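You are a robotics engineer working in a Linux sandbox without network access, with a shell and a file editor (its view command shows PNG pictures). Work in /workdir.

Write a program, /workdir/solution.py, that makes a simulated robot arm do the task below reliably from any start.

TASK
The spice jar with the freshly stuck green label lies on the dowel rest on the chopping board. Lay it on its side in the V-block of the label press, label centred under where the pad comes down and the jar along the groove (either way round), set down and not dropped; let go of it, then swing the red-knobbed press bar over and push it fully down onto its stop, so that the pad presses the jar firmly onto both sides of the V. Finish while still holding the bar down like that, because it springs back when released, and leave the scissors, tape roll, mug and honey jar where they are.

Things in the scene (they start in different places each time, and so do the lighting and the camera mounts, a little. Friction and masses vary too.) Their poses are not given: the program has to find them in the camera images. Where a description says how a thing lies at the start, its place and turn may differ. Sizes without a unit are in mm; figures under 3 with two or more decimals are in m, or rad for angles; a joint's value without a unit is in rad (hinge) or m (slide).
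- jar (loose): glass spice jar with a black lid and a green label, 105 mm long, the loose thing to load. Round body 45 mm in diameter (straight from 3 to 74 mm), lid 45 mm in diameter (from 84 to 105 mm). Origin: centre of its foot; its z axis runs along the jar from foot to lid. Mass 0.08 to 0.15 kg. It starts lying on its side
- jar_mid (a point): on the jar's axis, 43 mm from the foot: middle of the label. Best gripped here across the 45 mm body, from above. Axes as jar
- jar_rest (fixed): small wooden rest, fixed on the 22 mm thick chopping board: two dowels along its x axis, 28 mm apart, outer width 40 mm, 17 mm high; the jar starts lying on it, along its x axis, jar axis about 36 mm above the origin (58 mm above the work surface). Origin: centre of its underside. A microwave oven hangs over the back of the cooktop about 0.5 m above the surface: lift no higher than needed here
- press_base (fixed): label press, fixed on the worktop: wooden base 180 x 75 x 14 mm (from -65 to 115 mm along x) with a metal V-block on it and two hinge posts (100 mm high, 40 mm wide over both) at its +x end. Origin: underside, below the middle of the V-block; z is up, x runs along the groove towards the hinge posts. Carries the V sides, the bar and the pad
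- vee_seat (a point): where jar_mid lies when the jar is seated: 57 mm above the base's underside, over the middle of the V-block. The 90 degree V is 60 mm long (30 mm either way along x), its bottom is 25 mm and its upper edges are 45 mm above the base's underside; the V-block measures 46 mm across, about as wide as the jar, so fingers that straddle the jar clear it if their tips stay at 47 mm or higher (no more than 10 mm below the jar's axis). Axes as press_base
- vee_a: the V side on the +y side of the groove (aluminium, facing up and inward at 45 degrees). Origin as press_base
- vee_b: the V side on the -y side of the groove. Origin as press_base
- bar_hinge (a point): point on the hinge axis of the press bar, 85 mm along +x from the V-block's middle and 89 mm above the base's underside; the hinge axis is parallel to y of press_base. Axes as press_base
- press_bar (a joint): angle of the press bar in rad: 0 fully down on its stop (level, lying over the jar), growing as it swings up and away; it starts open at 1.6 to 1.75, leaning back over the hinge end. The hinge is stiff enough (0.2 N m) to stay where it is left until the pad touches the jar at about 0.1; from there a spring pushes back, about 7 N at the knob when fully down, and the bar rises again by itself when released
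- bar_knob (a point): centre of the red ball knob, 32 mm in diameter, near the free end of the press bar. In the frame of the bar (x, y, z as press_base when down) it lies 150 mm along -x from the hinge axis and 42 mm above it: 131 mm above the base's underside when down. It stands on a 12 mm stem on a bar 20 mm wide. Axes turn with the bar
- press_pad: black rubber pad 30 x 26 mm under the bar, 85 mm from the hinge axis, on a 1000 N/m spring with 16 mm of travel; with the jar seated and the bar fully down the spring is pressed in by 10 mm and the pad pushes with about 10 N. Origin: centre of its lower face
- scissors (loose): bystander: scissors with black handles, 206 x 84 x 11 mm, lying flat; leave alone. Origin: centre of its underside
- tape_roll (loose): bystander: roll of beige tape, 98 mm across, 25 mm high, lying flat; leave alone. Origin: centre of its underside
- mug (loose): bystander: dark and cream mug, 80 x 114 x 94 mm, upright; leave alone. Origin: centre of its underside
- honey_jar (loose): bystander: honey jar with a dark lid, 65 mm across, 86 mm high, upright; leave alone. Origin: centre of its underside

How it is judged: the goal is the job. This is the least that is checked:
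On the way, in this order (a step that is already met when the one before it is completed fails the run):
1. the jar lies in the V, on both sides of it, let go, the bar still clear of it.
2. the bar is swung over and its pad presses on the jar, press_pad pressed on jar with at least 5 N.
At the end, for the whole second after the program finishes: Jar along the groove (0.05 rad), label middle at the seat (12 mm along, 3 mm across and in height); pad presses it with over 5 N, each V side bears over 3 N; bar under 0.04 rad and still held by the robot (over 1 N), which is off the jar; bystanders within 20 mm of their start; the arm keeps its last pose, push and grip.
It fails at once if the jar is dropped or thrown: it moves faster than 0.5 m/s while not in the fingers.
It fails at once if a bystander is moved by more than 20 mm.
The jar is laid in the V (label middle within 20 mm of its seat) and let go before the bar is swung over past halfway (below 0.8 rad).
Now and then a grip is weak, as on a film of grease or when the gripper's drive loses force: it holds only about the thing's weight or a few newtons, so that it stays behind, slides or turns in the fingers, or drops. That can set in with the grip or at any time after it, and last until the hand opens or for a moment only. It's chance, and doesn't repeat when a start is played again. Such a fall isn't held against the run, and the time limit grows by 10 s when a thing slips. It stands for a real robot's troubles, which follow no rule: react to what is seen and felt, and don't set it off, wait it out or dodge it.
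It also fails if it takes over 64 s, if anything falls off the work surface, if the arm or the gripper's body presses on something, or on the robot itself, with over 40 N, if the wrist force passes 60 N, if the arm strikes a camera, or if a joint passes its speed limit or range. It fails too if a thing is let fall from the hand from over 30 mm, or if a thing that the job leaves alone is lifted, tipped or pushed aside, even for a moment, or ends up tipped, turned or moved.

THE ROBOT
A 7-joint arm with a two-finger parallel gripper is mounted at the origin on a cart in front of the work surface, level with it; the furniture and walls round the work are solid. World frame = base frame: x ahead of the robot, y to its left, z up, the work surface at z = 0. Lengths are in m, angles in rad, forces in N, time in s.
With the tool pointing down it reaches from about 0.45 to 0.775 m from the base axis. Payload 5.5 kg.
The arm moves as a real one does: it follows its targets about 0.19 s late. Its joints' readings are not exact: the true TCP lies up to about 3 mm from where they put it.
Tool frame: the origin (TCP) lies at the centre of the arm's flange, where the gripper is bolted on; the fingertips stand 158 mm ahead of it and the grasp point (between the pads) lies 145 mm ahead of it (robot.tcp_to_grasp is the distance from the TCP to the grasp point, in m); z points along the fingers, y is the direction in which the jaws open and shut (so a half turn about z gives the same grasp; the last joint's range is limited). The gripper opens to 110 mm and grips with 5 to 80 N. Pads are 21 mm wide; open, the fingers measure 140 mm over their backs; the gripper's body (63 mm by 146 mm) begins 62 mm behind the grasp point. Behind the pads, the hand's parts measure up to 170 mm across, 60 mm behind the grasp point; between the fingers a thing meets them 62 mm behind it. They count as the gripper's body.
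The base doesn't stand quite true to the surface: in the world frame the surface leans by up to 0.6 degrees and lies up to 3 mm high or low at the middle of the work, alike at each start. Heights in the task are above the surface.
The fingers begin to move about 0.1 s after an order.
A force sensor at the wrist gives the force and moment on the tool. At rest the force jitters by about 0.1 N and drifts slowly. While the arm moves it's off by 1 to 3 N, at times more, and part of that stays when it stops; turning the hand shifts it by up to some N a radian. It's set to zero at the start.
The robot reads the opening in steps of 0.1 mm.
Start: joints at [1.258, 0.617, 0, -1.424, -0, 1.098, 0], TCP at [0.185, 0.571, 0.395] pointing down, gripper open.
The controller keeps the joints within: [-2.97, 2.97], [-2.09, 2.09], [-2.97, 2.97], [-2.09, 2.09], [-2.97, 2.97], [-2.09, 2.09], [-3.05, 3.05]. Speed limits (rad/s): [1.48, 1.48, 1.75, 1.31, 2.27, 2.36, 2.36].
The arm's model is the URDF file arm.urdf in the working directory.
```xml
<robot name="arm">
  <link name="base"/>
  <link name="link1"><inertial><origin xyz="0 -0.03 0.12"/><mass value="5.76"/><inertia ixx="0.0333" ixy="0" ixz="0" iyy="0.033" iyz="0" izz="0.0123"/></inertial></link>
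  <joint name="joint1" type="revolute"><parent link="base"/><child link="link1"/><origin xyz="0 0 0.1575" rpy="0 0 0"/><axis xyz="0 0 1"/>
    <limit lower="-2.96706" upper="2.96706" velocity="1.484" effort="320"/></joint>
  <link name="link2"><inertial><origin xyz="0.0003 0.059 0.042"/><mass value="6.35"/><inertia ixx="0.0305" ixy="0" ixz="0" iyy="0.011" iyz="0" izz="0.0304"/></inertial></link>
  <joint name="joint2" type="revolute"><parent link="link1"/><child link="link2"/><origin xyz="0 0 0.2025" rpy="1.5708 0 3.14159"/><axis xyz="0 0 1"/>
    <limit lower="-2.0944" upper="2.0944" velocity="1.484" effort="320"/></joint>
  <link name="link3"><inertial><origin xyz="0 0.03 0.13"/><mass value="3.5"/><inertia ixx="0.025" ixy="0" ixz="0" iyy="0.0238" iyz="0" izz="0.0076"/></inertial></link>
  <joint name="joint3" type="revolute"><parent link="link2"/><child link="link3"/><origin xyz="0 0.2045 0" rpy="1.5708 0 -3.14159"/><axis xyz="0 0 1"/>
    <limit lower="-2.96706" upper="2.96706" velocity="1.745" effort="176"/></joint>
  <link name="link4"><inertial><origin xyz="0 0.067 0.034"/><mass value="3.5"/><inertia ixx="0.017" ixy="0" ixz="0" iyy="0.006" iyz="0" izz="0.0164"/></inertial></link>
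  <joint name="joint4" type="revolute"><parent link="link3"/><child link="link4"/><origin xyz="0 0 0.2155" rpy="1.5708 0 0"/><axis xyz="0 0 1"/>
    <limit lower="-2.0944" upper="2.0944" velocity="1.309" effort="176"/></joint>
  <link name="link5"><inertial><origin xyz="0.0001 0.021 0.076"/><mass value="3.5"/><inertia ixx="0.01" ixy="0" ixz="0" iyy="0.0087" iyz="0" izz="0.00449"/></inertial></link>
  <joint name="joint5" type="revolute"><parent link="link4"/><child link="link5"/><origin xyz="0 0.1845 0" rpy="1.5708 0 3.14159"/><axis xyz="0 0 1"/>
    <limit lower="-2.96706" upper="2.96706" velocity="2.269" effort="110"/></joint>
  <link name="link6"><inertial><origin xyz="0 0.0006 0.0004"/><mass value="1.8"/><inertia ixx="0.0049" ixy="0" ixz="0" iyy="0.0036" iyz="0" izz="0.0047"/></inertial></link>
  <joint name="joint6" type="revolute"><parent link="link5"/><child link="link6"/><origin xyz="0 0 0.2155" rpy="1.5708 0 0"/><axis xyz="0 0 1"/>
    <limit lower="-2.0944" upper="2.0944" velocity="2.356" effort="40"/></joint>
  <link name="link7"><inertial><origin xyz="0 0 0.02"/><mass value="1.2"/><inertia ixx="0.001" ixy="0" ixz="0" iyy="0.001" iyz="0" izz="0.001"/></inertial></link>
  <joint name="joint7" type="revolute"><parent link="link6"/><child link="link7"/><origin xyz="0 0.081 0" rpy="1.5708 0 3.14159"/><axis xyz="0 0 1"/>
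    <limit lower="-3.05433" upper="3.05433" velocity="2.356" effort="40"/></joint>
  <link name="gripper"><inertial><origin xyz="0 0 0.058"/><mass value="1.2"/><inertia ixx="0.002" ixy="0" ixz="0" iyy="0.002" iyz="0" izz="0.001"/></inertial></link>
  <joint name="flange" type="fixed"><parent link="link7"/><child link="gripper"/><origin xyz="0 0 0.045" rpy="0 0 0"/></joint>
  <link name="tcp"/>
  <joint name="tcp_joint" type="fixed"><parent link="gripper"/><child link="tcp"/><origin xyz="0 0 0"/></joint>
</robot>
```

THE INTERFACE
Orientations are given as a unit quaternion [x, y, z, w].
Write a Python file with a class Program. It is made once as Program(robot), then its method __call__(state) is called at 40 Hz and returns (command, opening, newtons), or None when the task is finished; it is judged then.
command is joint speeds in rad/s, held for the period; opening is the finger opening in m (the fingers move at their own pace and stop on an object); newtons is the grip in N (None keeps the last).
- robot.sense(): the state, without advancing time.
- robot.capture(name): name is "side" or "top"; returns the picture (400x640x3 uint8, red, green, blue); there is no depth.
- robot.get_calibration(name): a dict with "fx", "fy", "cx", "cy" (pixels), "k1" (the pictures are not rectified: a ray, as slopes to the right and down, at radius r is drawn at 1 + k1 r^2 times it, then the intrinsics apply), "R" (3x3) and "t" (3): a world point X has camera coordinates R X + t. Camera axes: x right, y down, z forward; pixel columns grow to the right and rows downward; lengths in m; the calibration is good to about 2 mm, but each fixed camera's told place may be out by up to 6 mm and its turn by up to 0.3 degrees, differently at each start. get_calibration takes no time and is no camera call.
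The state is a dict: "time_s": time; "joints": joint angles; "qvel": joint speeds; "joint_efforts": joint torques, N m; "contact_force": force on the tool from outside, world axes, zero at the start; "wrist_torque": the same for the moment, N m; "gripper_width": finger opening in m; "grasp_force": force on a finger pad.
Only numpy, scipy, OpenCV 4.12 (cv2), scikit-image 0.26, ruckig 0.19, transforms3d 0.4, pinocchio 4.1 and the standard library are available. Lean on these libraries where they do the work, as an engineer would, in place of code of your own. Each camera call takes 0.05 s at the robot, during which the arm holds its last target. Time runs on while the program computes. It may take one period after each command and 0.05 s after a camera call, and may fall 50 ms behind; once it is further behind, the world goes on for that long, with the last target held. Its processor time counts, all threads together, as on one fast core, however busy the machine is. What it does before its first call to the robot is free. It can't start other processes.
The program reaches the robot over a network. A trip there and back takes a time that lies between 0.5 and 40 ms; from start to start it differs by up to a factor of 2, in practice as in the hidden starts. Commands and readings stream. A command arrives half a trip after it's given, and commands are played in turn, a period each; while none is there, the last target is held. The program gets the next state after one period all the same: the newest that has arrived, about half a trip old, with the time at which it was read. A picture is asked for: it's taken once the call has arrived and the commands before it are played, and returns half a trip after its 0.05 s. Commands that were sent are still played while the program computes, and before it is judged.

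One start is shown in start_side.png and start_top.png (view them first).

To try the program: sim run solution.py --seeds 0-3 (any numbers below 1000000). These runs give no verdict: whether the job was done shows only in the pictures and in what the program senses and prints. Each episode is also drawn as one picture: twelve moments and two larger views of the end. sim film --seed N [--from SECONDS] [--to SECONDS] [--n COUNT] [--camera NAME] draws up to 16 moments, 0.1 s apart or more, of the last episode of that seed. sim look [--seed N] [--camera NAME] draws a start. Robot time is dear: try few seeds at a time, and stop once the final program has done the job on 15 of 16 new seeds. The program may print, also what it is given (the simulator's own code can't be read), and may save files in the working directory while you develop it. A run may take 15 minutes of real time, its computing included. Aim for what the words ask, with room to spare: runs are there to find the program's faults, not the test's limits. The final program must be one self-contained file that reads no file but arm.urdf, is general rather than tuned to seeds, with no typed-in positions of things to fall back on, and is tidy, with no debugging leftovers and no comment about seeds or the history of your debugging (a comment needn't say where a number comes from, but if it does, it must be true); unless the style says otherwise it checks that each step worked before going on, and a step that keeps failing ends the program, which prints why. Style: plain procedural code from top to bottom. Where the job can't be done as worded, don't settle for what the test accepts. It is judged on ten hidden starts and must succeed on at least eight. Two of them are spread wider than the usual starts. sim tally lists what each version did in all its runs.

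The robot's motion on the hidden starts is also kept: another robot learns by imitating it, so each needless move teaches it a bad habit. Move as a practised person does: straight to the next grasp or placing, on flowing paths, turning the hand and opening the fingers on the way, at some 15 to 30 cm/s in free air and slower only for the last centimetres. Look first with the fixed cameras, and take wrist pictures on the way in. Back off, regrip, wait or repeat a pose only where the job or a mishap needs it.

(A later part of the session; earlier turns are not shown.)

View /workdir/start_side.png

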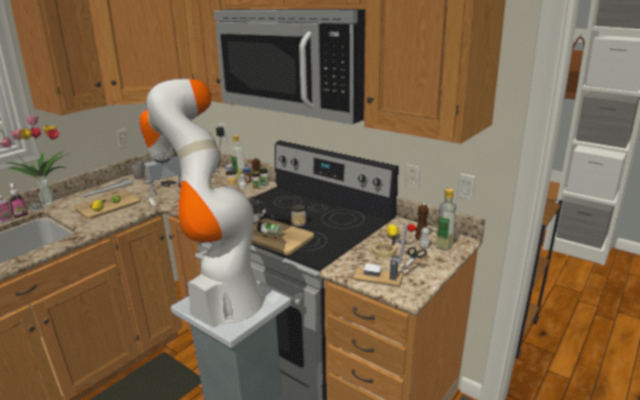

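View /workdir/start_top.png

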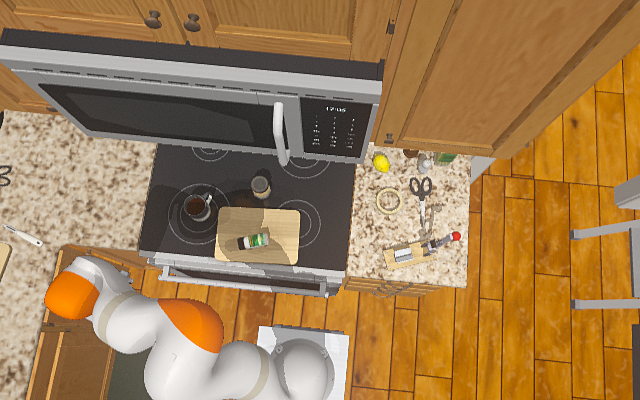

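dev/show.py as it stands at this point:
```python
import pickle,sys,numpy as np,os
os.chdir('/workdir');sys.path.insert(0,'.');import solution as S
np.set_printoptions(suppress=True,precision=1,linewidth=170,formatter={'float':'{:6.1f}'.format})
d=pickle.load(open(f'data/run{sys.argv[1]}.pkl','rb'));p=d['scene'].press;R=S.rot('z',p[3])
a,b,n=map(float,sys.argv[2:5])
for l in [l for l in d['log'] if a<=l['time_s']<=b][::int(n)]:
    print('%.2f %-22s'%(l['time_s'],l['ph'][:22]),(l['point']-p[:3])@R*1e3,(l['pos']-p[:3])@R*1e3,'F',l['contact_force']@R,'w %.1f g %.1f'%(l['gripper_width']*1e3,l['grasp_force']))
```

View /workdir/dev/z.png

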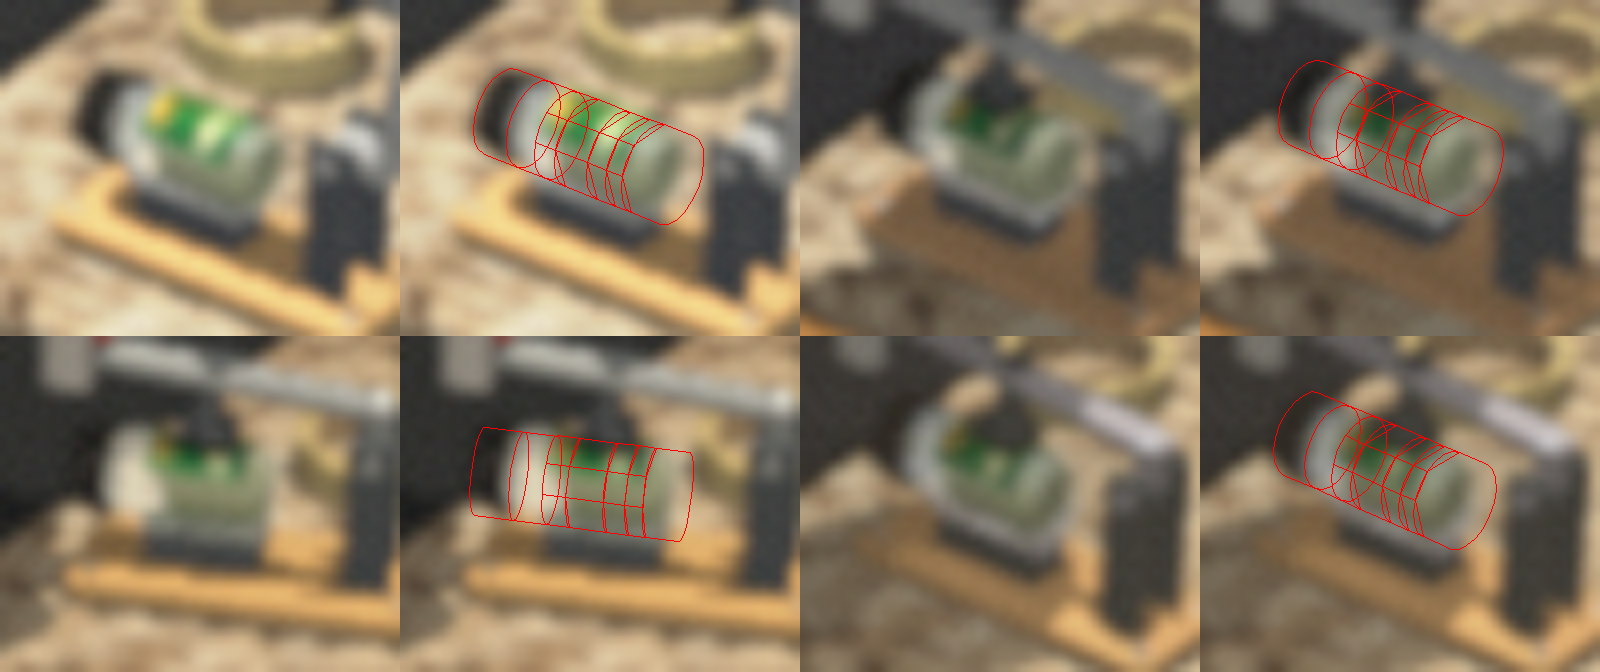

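```bash
cd /workdir; python3 dev/show.py 4 2.7 3.8 1 | head -40; python3 dev/show.py 4 0 30 2 | grep -B3 -A8 set_down | head -50;  python3 dev/show.py 1 0 30 2 | grep -B2 -A6 "set_down\|pick_up/close"
```

```text
2.72 pick_up/glide          [-431.5   33.0   71.0] [-435.2   30.2  113.0] F [   0.5    0.5   -0.3] w 78.0 g 0.0
2.74 pick_up/glide          [-431.5   33.0   68.7] [-434.4   30.9  107.9] F [   0.1    0.3   -0.1] w 78.0 g 0.0
2.77 pick_up/glide          [-431.5   33.0   66.8] [-433.8   31.4  102.9] F [   0.7    0.1    0.1] w 78.0 g 0.0
2.79 pick_up/glide          [-431.5   33.0   65.6] [-433.3   31.8   98.1] F [   0.7   -0.8   -0.9] w 78.0 g 0.0
2.82 pick_up/glide          [-431.5   33.0   64.6] [-432.9   32.1   93.6] F [   0.6    0.2   -0.7] w 78.0 g 0.0
2.84 pick_up/glide          [-431.5   33.0   63.8] [-432.6   32.3   89.3] F [  -0.7    0.8   -1.1] w 78.0 g 0.0
2.87 pick_up/glide          [-431.5   33.0   63.3] [-432.3   32.5   85.4] F [   0.3   -0.1   -2.3] w 78.0 g 0.0
2.89 pick_up/glide          [-431.5   33.0   63.0] [-432.1   32.6   81.9] F [  -0.8    0.1   -0.7] w 78.0 g 0.0
2.92 pick_up/glide          [-431.5   33.0   63.0] [-432.0   32.7   78.7] F [  -1.1    0.4   -0.9] w 78.0 g 0.0
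2.94 pick_up/settle/wait    [-431.5   33.0   63.0] [-431.9   32.7   75.9] F [  -1.8    0.2   -1.0] w 78.0 g 0.0
2.97 pick_up/settle/wait    [-431.5   33.0   63.0] [-431.8   32.8   73.6] F [  -1.9   -0.4   -1.1] w 78.0 g 0.0
2.99 pick_up/close_on/wait  [-431.5   33.0   63.0] [-431.7   32.8   71.6] F [  -0.8    0.2   -1.5] w 78.0 g 0.0
3.02 pick_up/close_on/wait  [-431.5   33.0   63.0] [-431.6   32.8   69.8] F [  -0.3   -0.3   -1.7] w 78.0 g 0.0
3.04 pick_up/close_on/wait  [-431.5   33.0   63.0] [-431.6   32.8   68.4] F [   0.1    0.0   -1.7] w 78.0 g 0.0
3.07 pick_up/close_on/wait  [-431.5   33.0   63.0] [-431.6   32.8   67.3] F [   0.1    0.0   -1.4] w 78.0 g 0.0
3.09 pick_up/close_on/wait  [-431.5   33.0   63.0] [-431.5   32.9   66.4] F [   0.1   -0.2   -1.2] w 78.0 g 0.0
3.12 pick_up/close_on/wait  [-431.5   33.0   63.0] [-431.5   32.9   65.6] F [  -0.4   -0.2   -0.2] w 78.0 g 0.0
3.14 pick_up/close_on/wait  [-431.5   33.0   63.0] [-431.5   32.9   65.1] F [  -0.5   -0.1   -0.1] w 74.9 g 0.0
3.17 pick_up/close_on/wait  [-431.5   33.0   63.0] [-431.5   32.9   64.6] F [   0.0    0.3    0.2] w 68.9 g 0.0
3.19 pick_up/close_on/wait  [-431.5   33.0   63.0] [-431.4   32.9   64.2] F [  -0.2    0.4   -0.1] w 61.1 g 0.0
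3.22 pick_up/close_on/wait  [-431.5   33.0   63.0] [-431.5   32.9   64.0] F [  -0.4    0.2    0.0] w 52.0 g 0.0
3.24 pick_up/close_on/wait  [-431.5   33.0   63.0] [-431.4   32.9   63.8] F [  -0.4   -1.2    3.3] w 45.4 g 5.8
3.27 pick_up/close_on/wait  [-431.5   33.0   63.0] [-431.5   33.0   63.7] F [  -0.2   -2.2    8.8] w 45.4 g 6.0
3.29 carry/glide            [-431.5   33.0   63.0] [-431.5   33.0   63.6] F [  -0.6   -2.3    9.7] w 45.4 g 6.0
3.32 carry/glide            [-431.5   33.0   63.1] [-431.5   33.0   63.5] F [  -0.6   -2.3    9.7] w 45.4 g 6.0
3.34 carry/glide            [-431.5   33.0   63.3] [-431.5   33.0   63.5] F [   0.1   -3.9   16.0] w 44.9 g 30.0
3.37 carry/glide            [-431.5   33.0   63.8] [-431.6   33.0   63.5] F [   0.2   -4.3   16.7] w 44.9 g 30.0
3.39 carry/glide            [-431.5   33.0   64.6] [-431.6   33.0   63.5] F [   0.3   -4.7   17.5] w 44.9 g 30.0
3.42 carry/glide            [-431.6   33.0   63.5] [-431.6   33.0   63.5] F [   0.4   -5.1   18.1] w 44.9 g 30.0
3.44 look_again/wait        [-431.6   33.0   63.5] [-431.5   33.0   63.5] F [   0.5   -4.6   17.3] w 44.9 g 30.0
3.47 look_again/wait        [-431.6   33.0   63.5] [-431.5   33.0   63.5] F [   0.1   -4.0   13.8] w 44.9 g 30.0
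3.49 look_again/wait        [-431.6   33.0   63.5] [-431.5   33.0   63.6] F [  -0.5   -2.9    8.1] w 44.9 g 30.0
3.52 look_again/wait        [-431.6   33.0   63.5] [-431.5   33.0   63.6] F [  -0.7   -2.3    5.4] w 44.9 g 30.0
3.54 look_again/wait        [-431.6   33.0   63.5] [-431.5   33.0   63.6] F [  -0.7   -2.0    5.2] w 44.9 g 30.0
3.57 look_again/wait        [-431.6   33.0   63.5] [-431.6   32.9   63.6] F [  -0.6   -1.9    5.6] w 44.9 g 30.0
3.59 look_again/wait        [-431.6   33.0   63.5] [-431.6   33.0   63.6] F [  -0.2    0.2   -0.2] w 47.9 g 0.0
3.62 look_again/wait        [-431.6   33.0   63.5] [-431.6   33.0   63.6] F [  -0.3    0.1    0.1] w 54.1 g 0.0
3.64 look_again/wait        [-431.6   33.0   63.5] [-431.6   33.0   63.5] F [  -0.5    0.2    0.0] w 61.9 g 0.0
3.67 look_again/glide       [-431.6   33.0   63.5] [-431.6   33.0   63.5] F [  -0.1    0.1   -0.1] w 68.5 g 0.0
3.69 look_again/glide       [-431.6   33.0   63.5] [-431.5   33.0   63.5] F [  -0.1    0.2    0.1] w 72.4 g 0.0
11.31 carry/glide            [   0.0    0.0   73.5] [  -7.1    1.0  102.9] F [   1.8   -0.5   -0.9] w 44.9 g 30.0
11.36 carry/glide            [   0.0    0.0   71.0] [  -4.3    0.7   96.1] F [   1.0   -0.9   -1.8] w 44.9 g 30.0
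11.41 carry/glide            [   0.0    0.0   70.1] [  -2.6    0.4   89.6] F [   0.0   -0.1   -2.5] w 44.9 g 30.0
11.46 set_down               [   0.0    0.0   69.6] [  -1.6    0.2   83.8] F [  -0.2    0.5   -2.4] w 44.9 g 30.0
11.51 set_down               [   0.0    0.0   68.7] [  -1.0    0.1   79.3] F [  -0.4    0.9   -3.1] w 45.3 g 6.0
11.56 set_down               [   0.0    0.0   67.8] [  -0.6    0.0   75.9] F [   0.0   -0.4   -2.3] w 45.3 g 6.0
11.61 set_down               [   0.0    0.0   66.9] [  -0.4   -0.0   73.5] F [   0.1   -0.2   -1.8] w 45.3 g 6.0
11.66 set_down               [   0.0    0.0   66.0] [  -0.2   -0.0   71.6] F [  -0.4    0.6   -1.6] w 45.3 g 6.0
11.71 set_down               [   0.0    0.0   65.1] [  -0.2   -0.1   70.1] F [  -0.3    0.3   -1.4] w 45.3 g 6.0
11.76 set_down               [  -0.1   -0.0   68.9] [  -0.1   -0.0   68.9] F [  -0.9    2.6    4.1] w 45.3 g 6.0
11.81 let_go                 [  -0.1   -0.0   68.9] [   0.0    0.5   68.0] F [  -0.2    6.1    6.1] w 45.3 g 6.0
11.86 let_go                 [  -0.1   -0.0   68.9] [   0.1    0.7   67.4] F [   0.2    7.3    4.5] w 45.3 g 6.0
11.91 let_go                 [  -0.1   -0.0   68.9] [   0.0    0.6   67.5] F [   0.3    3.7    2.0] w 45.3 g 6.0
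11.96 let_go                 [  -0.1   -0.0   68.9] [  -0.0    0.2   67.8] F [   0.3    0.9    0.3] w 46.3 g 0.4
12.01 let_go/wait            [  -0.1   -0.0   68.9] [  -0.1    0.0   68.2] F [   0.5    1.1    0.0] w 48.4 g 0.5
12.06 reach_knob/glide       [  -0.1   -0.0   69.0] [  -0.1    0.0   68.4] F [   0.1    0.0    0.0] w 51.0 g 0.0
12.11 reach_knob/glide       [  -0.1   -0.0   69.5] [  -0.1   -0.0   68.6] F [  -0.3    0.8   -0.7] w 53.6 g 0.6
12.16 reach_knob/glide       [  -0.1   -0.0   71.2] [  -0.1   -0.0   68.8] F [  -0.0    0.2    0.1] w 58.6 g 0.0
2.97 pick_up/glide          [-337.0   92.8   63.1] [-337.9   93.0   82.1] F [  -0.1   -0.7   -1.3] w 78.0 g 0.0
3.02 pick_up/glide          [-337.0   92.8   63.0] [-337.5   92.9   76.1] F [   0.2    0.0   -1.8] w 78.0 g 0.0
3.07 pick_up/close_on/wait  [-337.0   92.8   63.0] [-337.3   92.8   71.6] F [  -0.0   -0.4   -1.3] w 78.0 g 0.0
3.12 pick_up/close_on/wait  [-337.0   92.8   63.0] [-337.2   92.8   68.6] F [   0.4    0.3   -0.9] w 78.0 g 0.0
3.17 pick_up/close_on/wait  [-337.0   92.8   63.0] [-337.1   92.7   66.4] F [  -0.1    0.0   -0.6] w 78.0 g 0.0
3.22 pick_up/close_on/wait  [-337.0   92.8   63.0] [-337.1   92.7   65.1] F [  -0.0    0.4   -0.6] w 73.2 g 0.0
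3.27 pick_up/close_on/wait  [-337.0   92.8   63.0] [-337.0   92.8   64.3] F [  -0.1    0.3   -0.5] w 58.1 g 0.0
3.32 pick_up/close_on/wait  [-337.0   92.8   63.0] [-337.0   92.9   63.8] F [   0.4    0.2    6.2] w 45.4 g 6.0
3.37 carry/glide            [-337.0   92.8   63.0] [-336.9   93.1   63.6] F [   2.2    2.7    8.7] w 44.9 g 30.0
3.42 carry/glide            [-337.0   92.8   63.7] [-336.8   93.2   63.5] F [   2.2    3.1   10.5] w 44.9 g 29.9
3.47 carry/glide            [-337.0   92.8   65.4] [-336.8   93.3   63.5] F [   2.4    3.1   11.1] w 44.9 g 29.9
3.52 carry/glide            [-337.0   92.8   68.8] [-336.9   93.1   63.4] F [   0.4    1.0    0.7] w 45.2 g 13.2
3.57 carry/glide            [-337.0   92.8   74.0] [-337.0   92.9   63.7] F [  -0.1    0.1   -2.0] w 45.2 g 10.3
3.62 carry/glide            [-337.0   92.8   80.9] [-337.0   92.7   64.6] F [   0.0    0.5   -2.4] w 45.2 g 10.0
--
5.47 carry/glide            [   0.0    0.0   70.3] [  -2.8    1.4   91.8] F [   0.5   -0.3   -1.8] w 44.9 g 30.0
5.52 carry/glide            [   0.0    0.0   70.0] [  -1.7    0.9   85.7] F [   0.1   -0.1   -1.5] w 44.9 g 30.0
5.57 set_down               [   0.0    0.0   69.1] [  -1.1    0.5   80.7] F [   0.1    1.5   -1.7] w 45.3 g 5.6
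5.62 set_down               [   0.0    0.0   68.2] [  -0.7    0.2   76.9] F [  -0.7    0.1   -2.5] w 45.3 g 6.0
5.67 set_down               [   0.0    0.0   67.3] [  -0.4    0.3   74.3] F [   0.4    2.9    0.8] w 45.3 g 6.0
5.72 set_down               [   0.0    0.0   66.4] [  -0.2    0.3   72.3] F [   0.0    2.7    0.6] w 45.3 g 6.0
5.77 set_down               [   0.0    0.0   65.5] [  -0.1    0.3   70.7] F [   0.1    3.1    1.2] w 45.3 g 6.0
5.82 set_down               [   0.0    0.3   69.5] [   0.0    0.3   69.5] F [  -1.0    6.7    4.4] w 45.3 g 6.0
5.87 let_go                 [   0.0    0.3   69.5] [   0.1    0.6   68.4] F [  -0.5    8.8    4.9] w 45.3 g 6.0
5.92 let_go                 [   0.0    0.3   69.5] [   0.1    0.8   67.8] F [  -0.2    8.2    3.8] w 45.3 g 6.0
5.97 let_go                 [   0.0    0.3   69.5] [   0.1    0.7   68.1] F [  -0.3    3.1    1.0] w 45.4 g 2.5
6.02 let_go                 [   0.0    0.3   69.5] [   0.0    0.4   68.4] F [  -0.4    0.4   -0.1] w 46.7 g 0.2
6.07 let_go/wait            [   0.0    0.3   69.5] [   0.0    0.3   68.8] F [  -0.0    0.1    0.3] w 49.0 g 0.0
6.12 reach_knob/glide       [   0.0    0.3   69.5] [   0.0    0.3   69.0] F [  -0.3    0.3    0.1] w 51.5 g 0.0
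```

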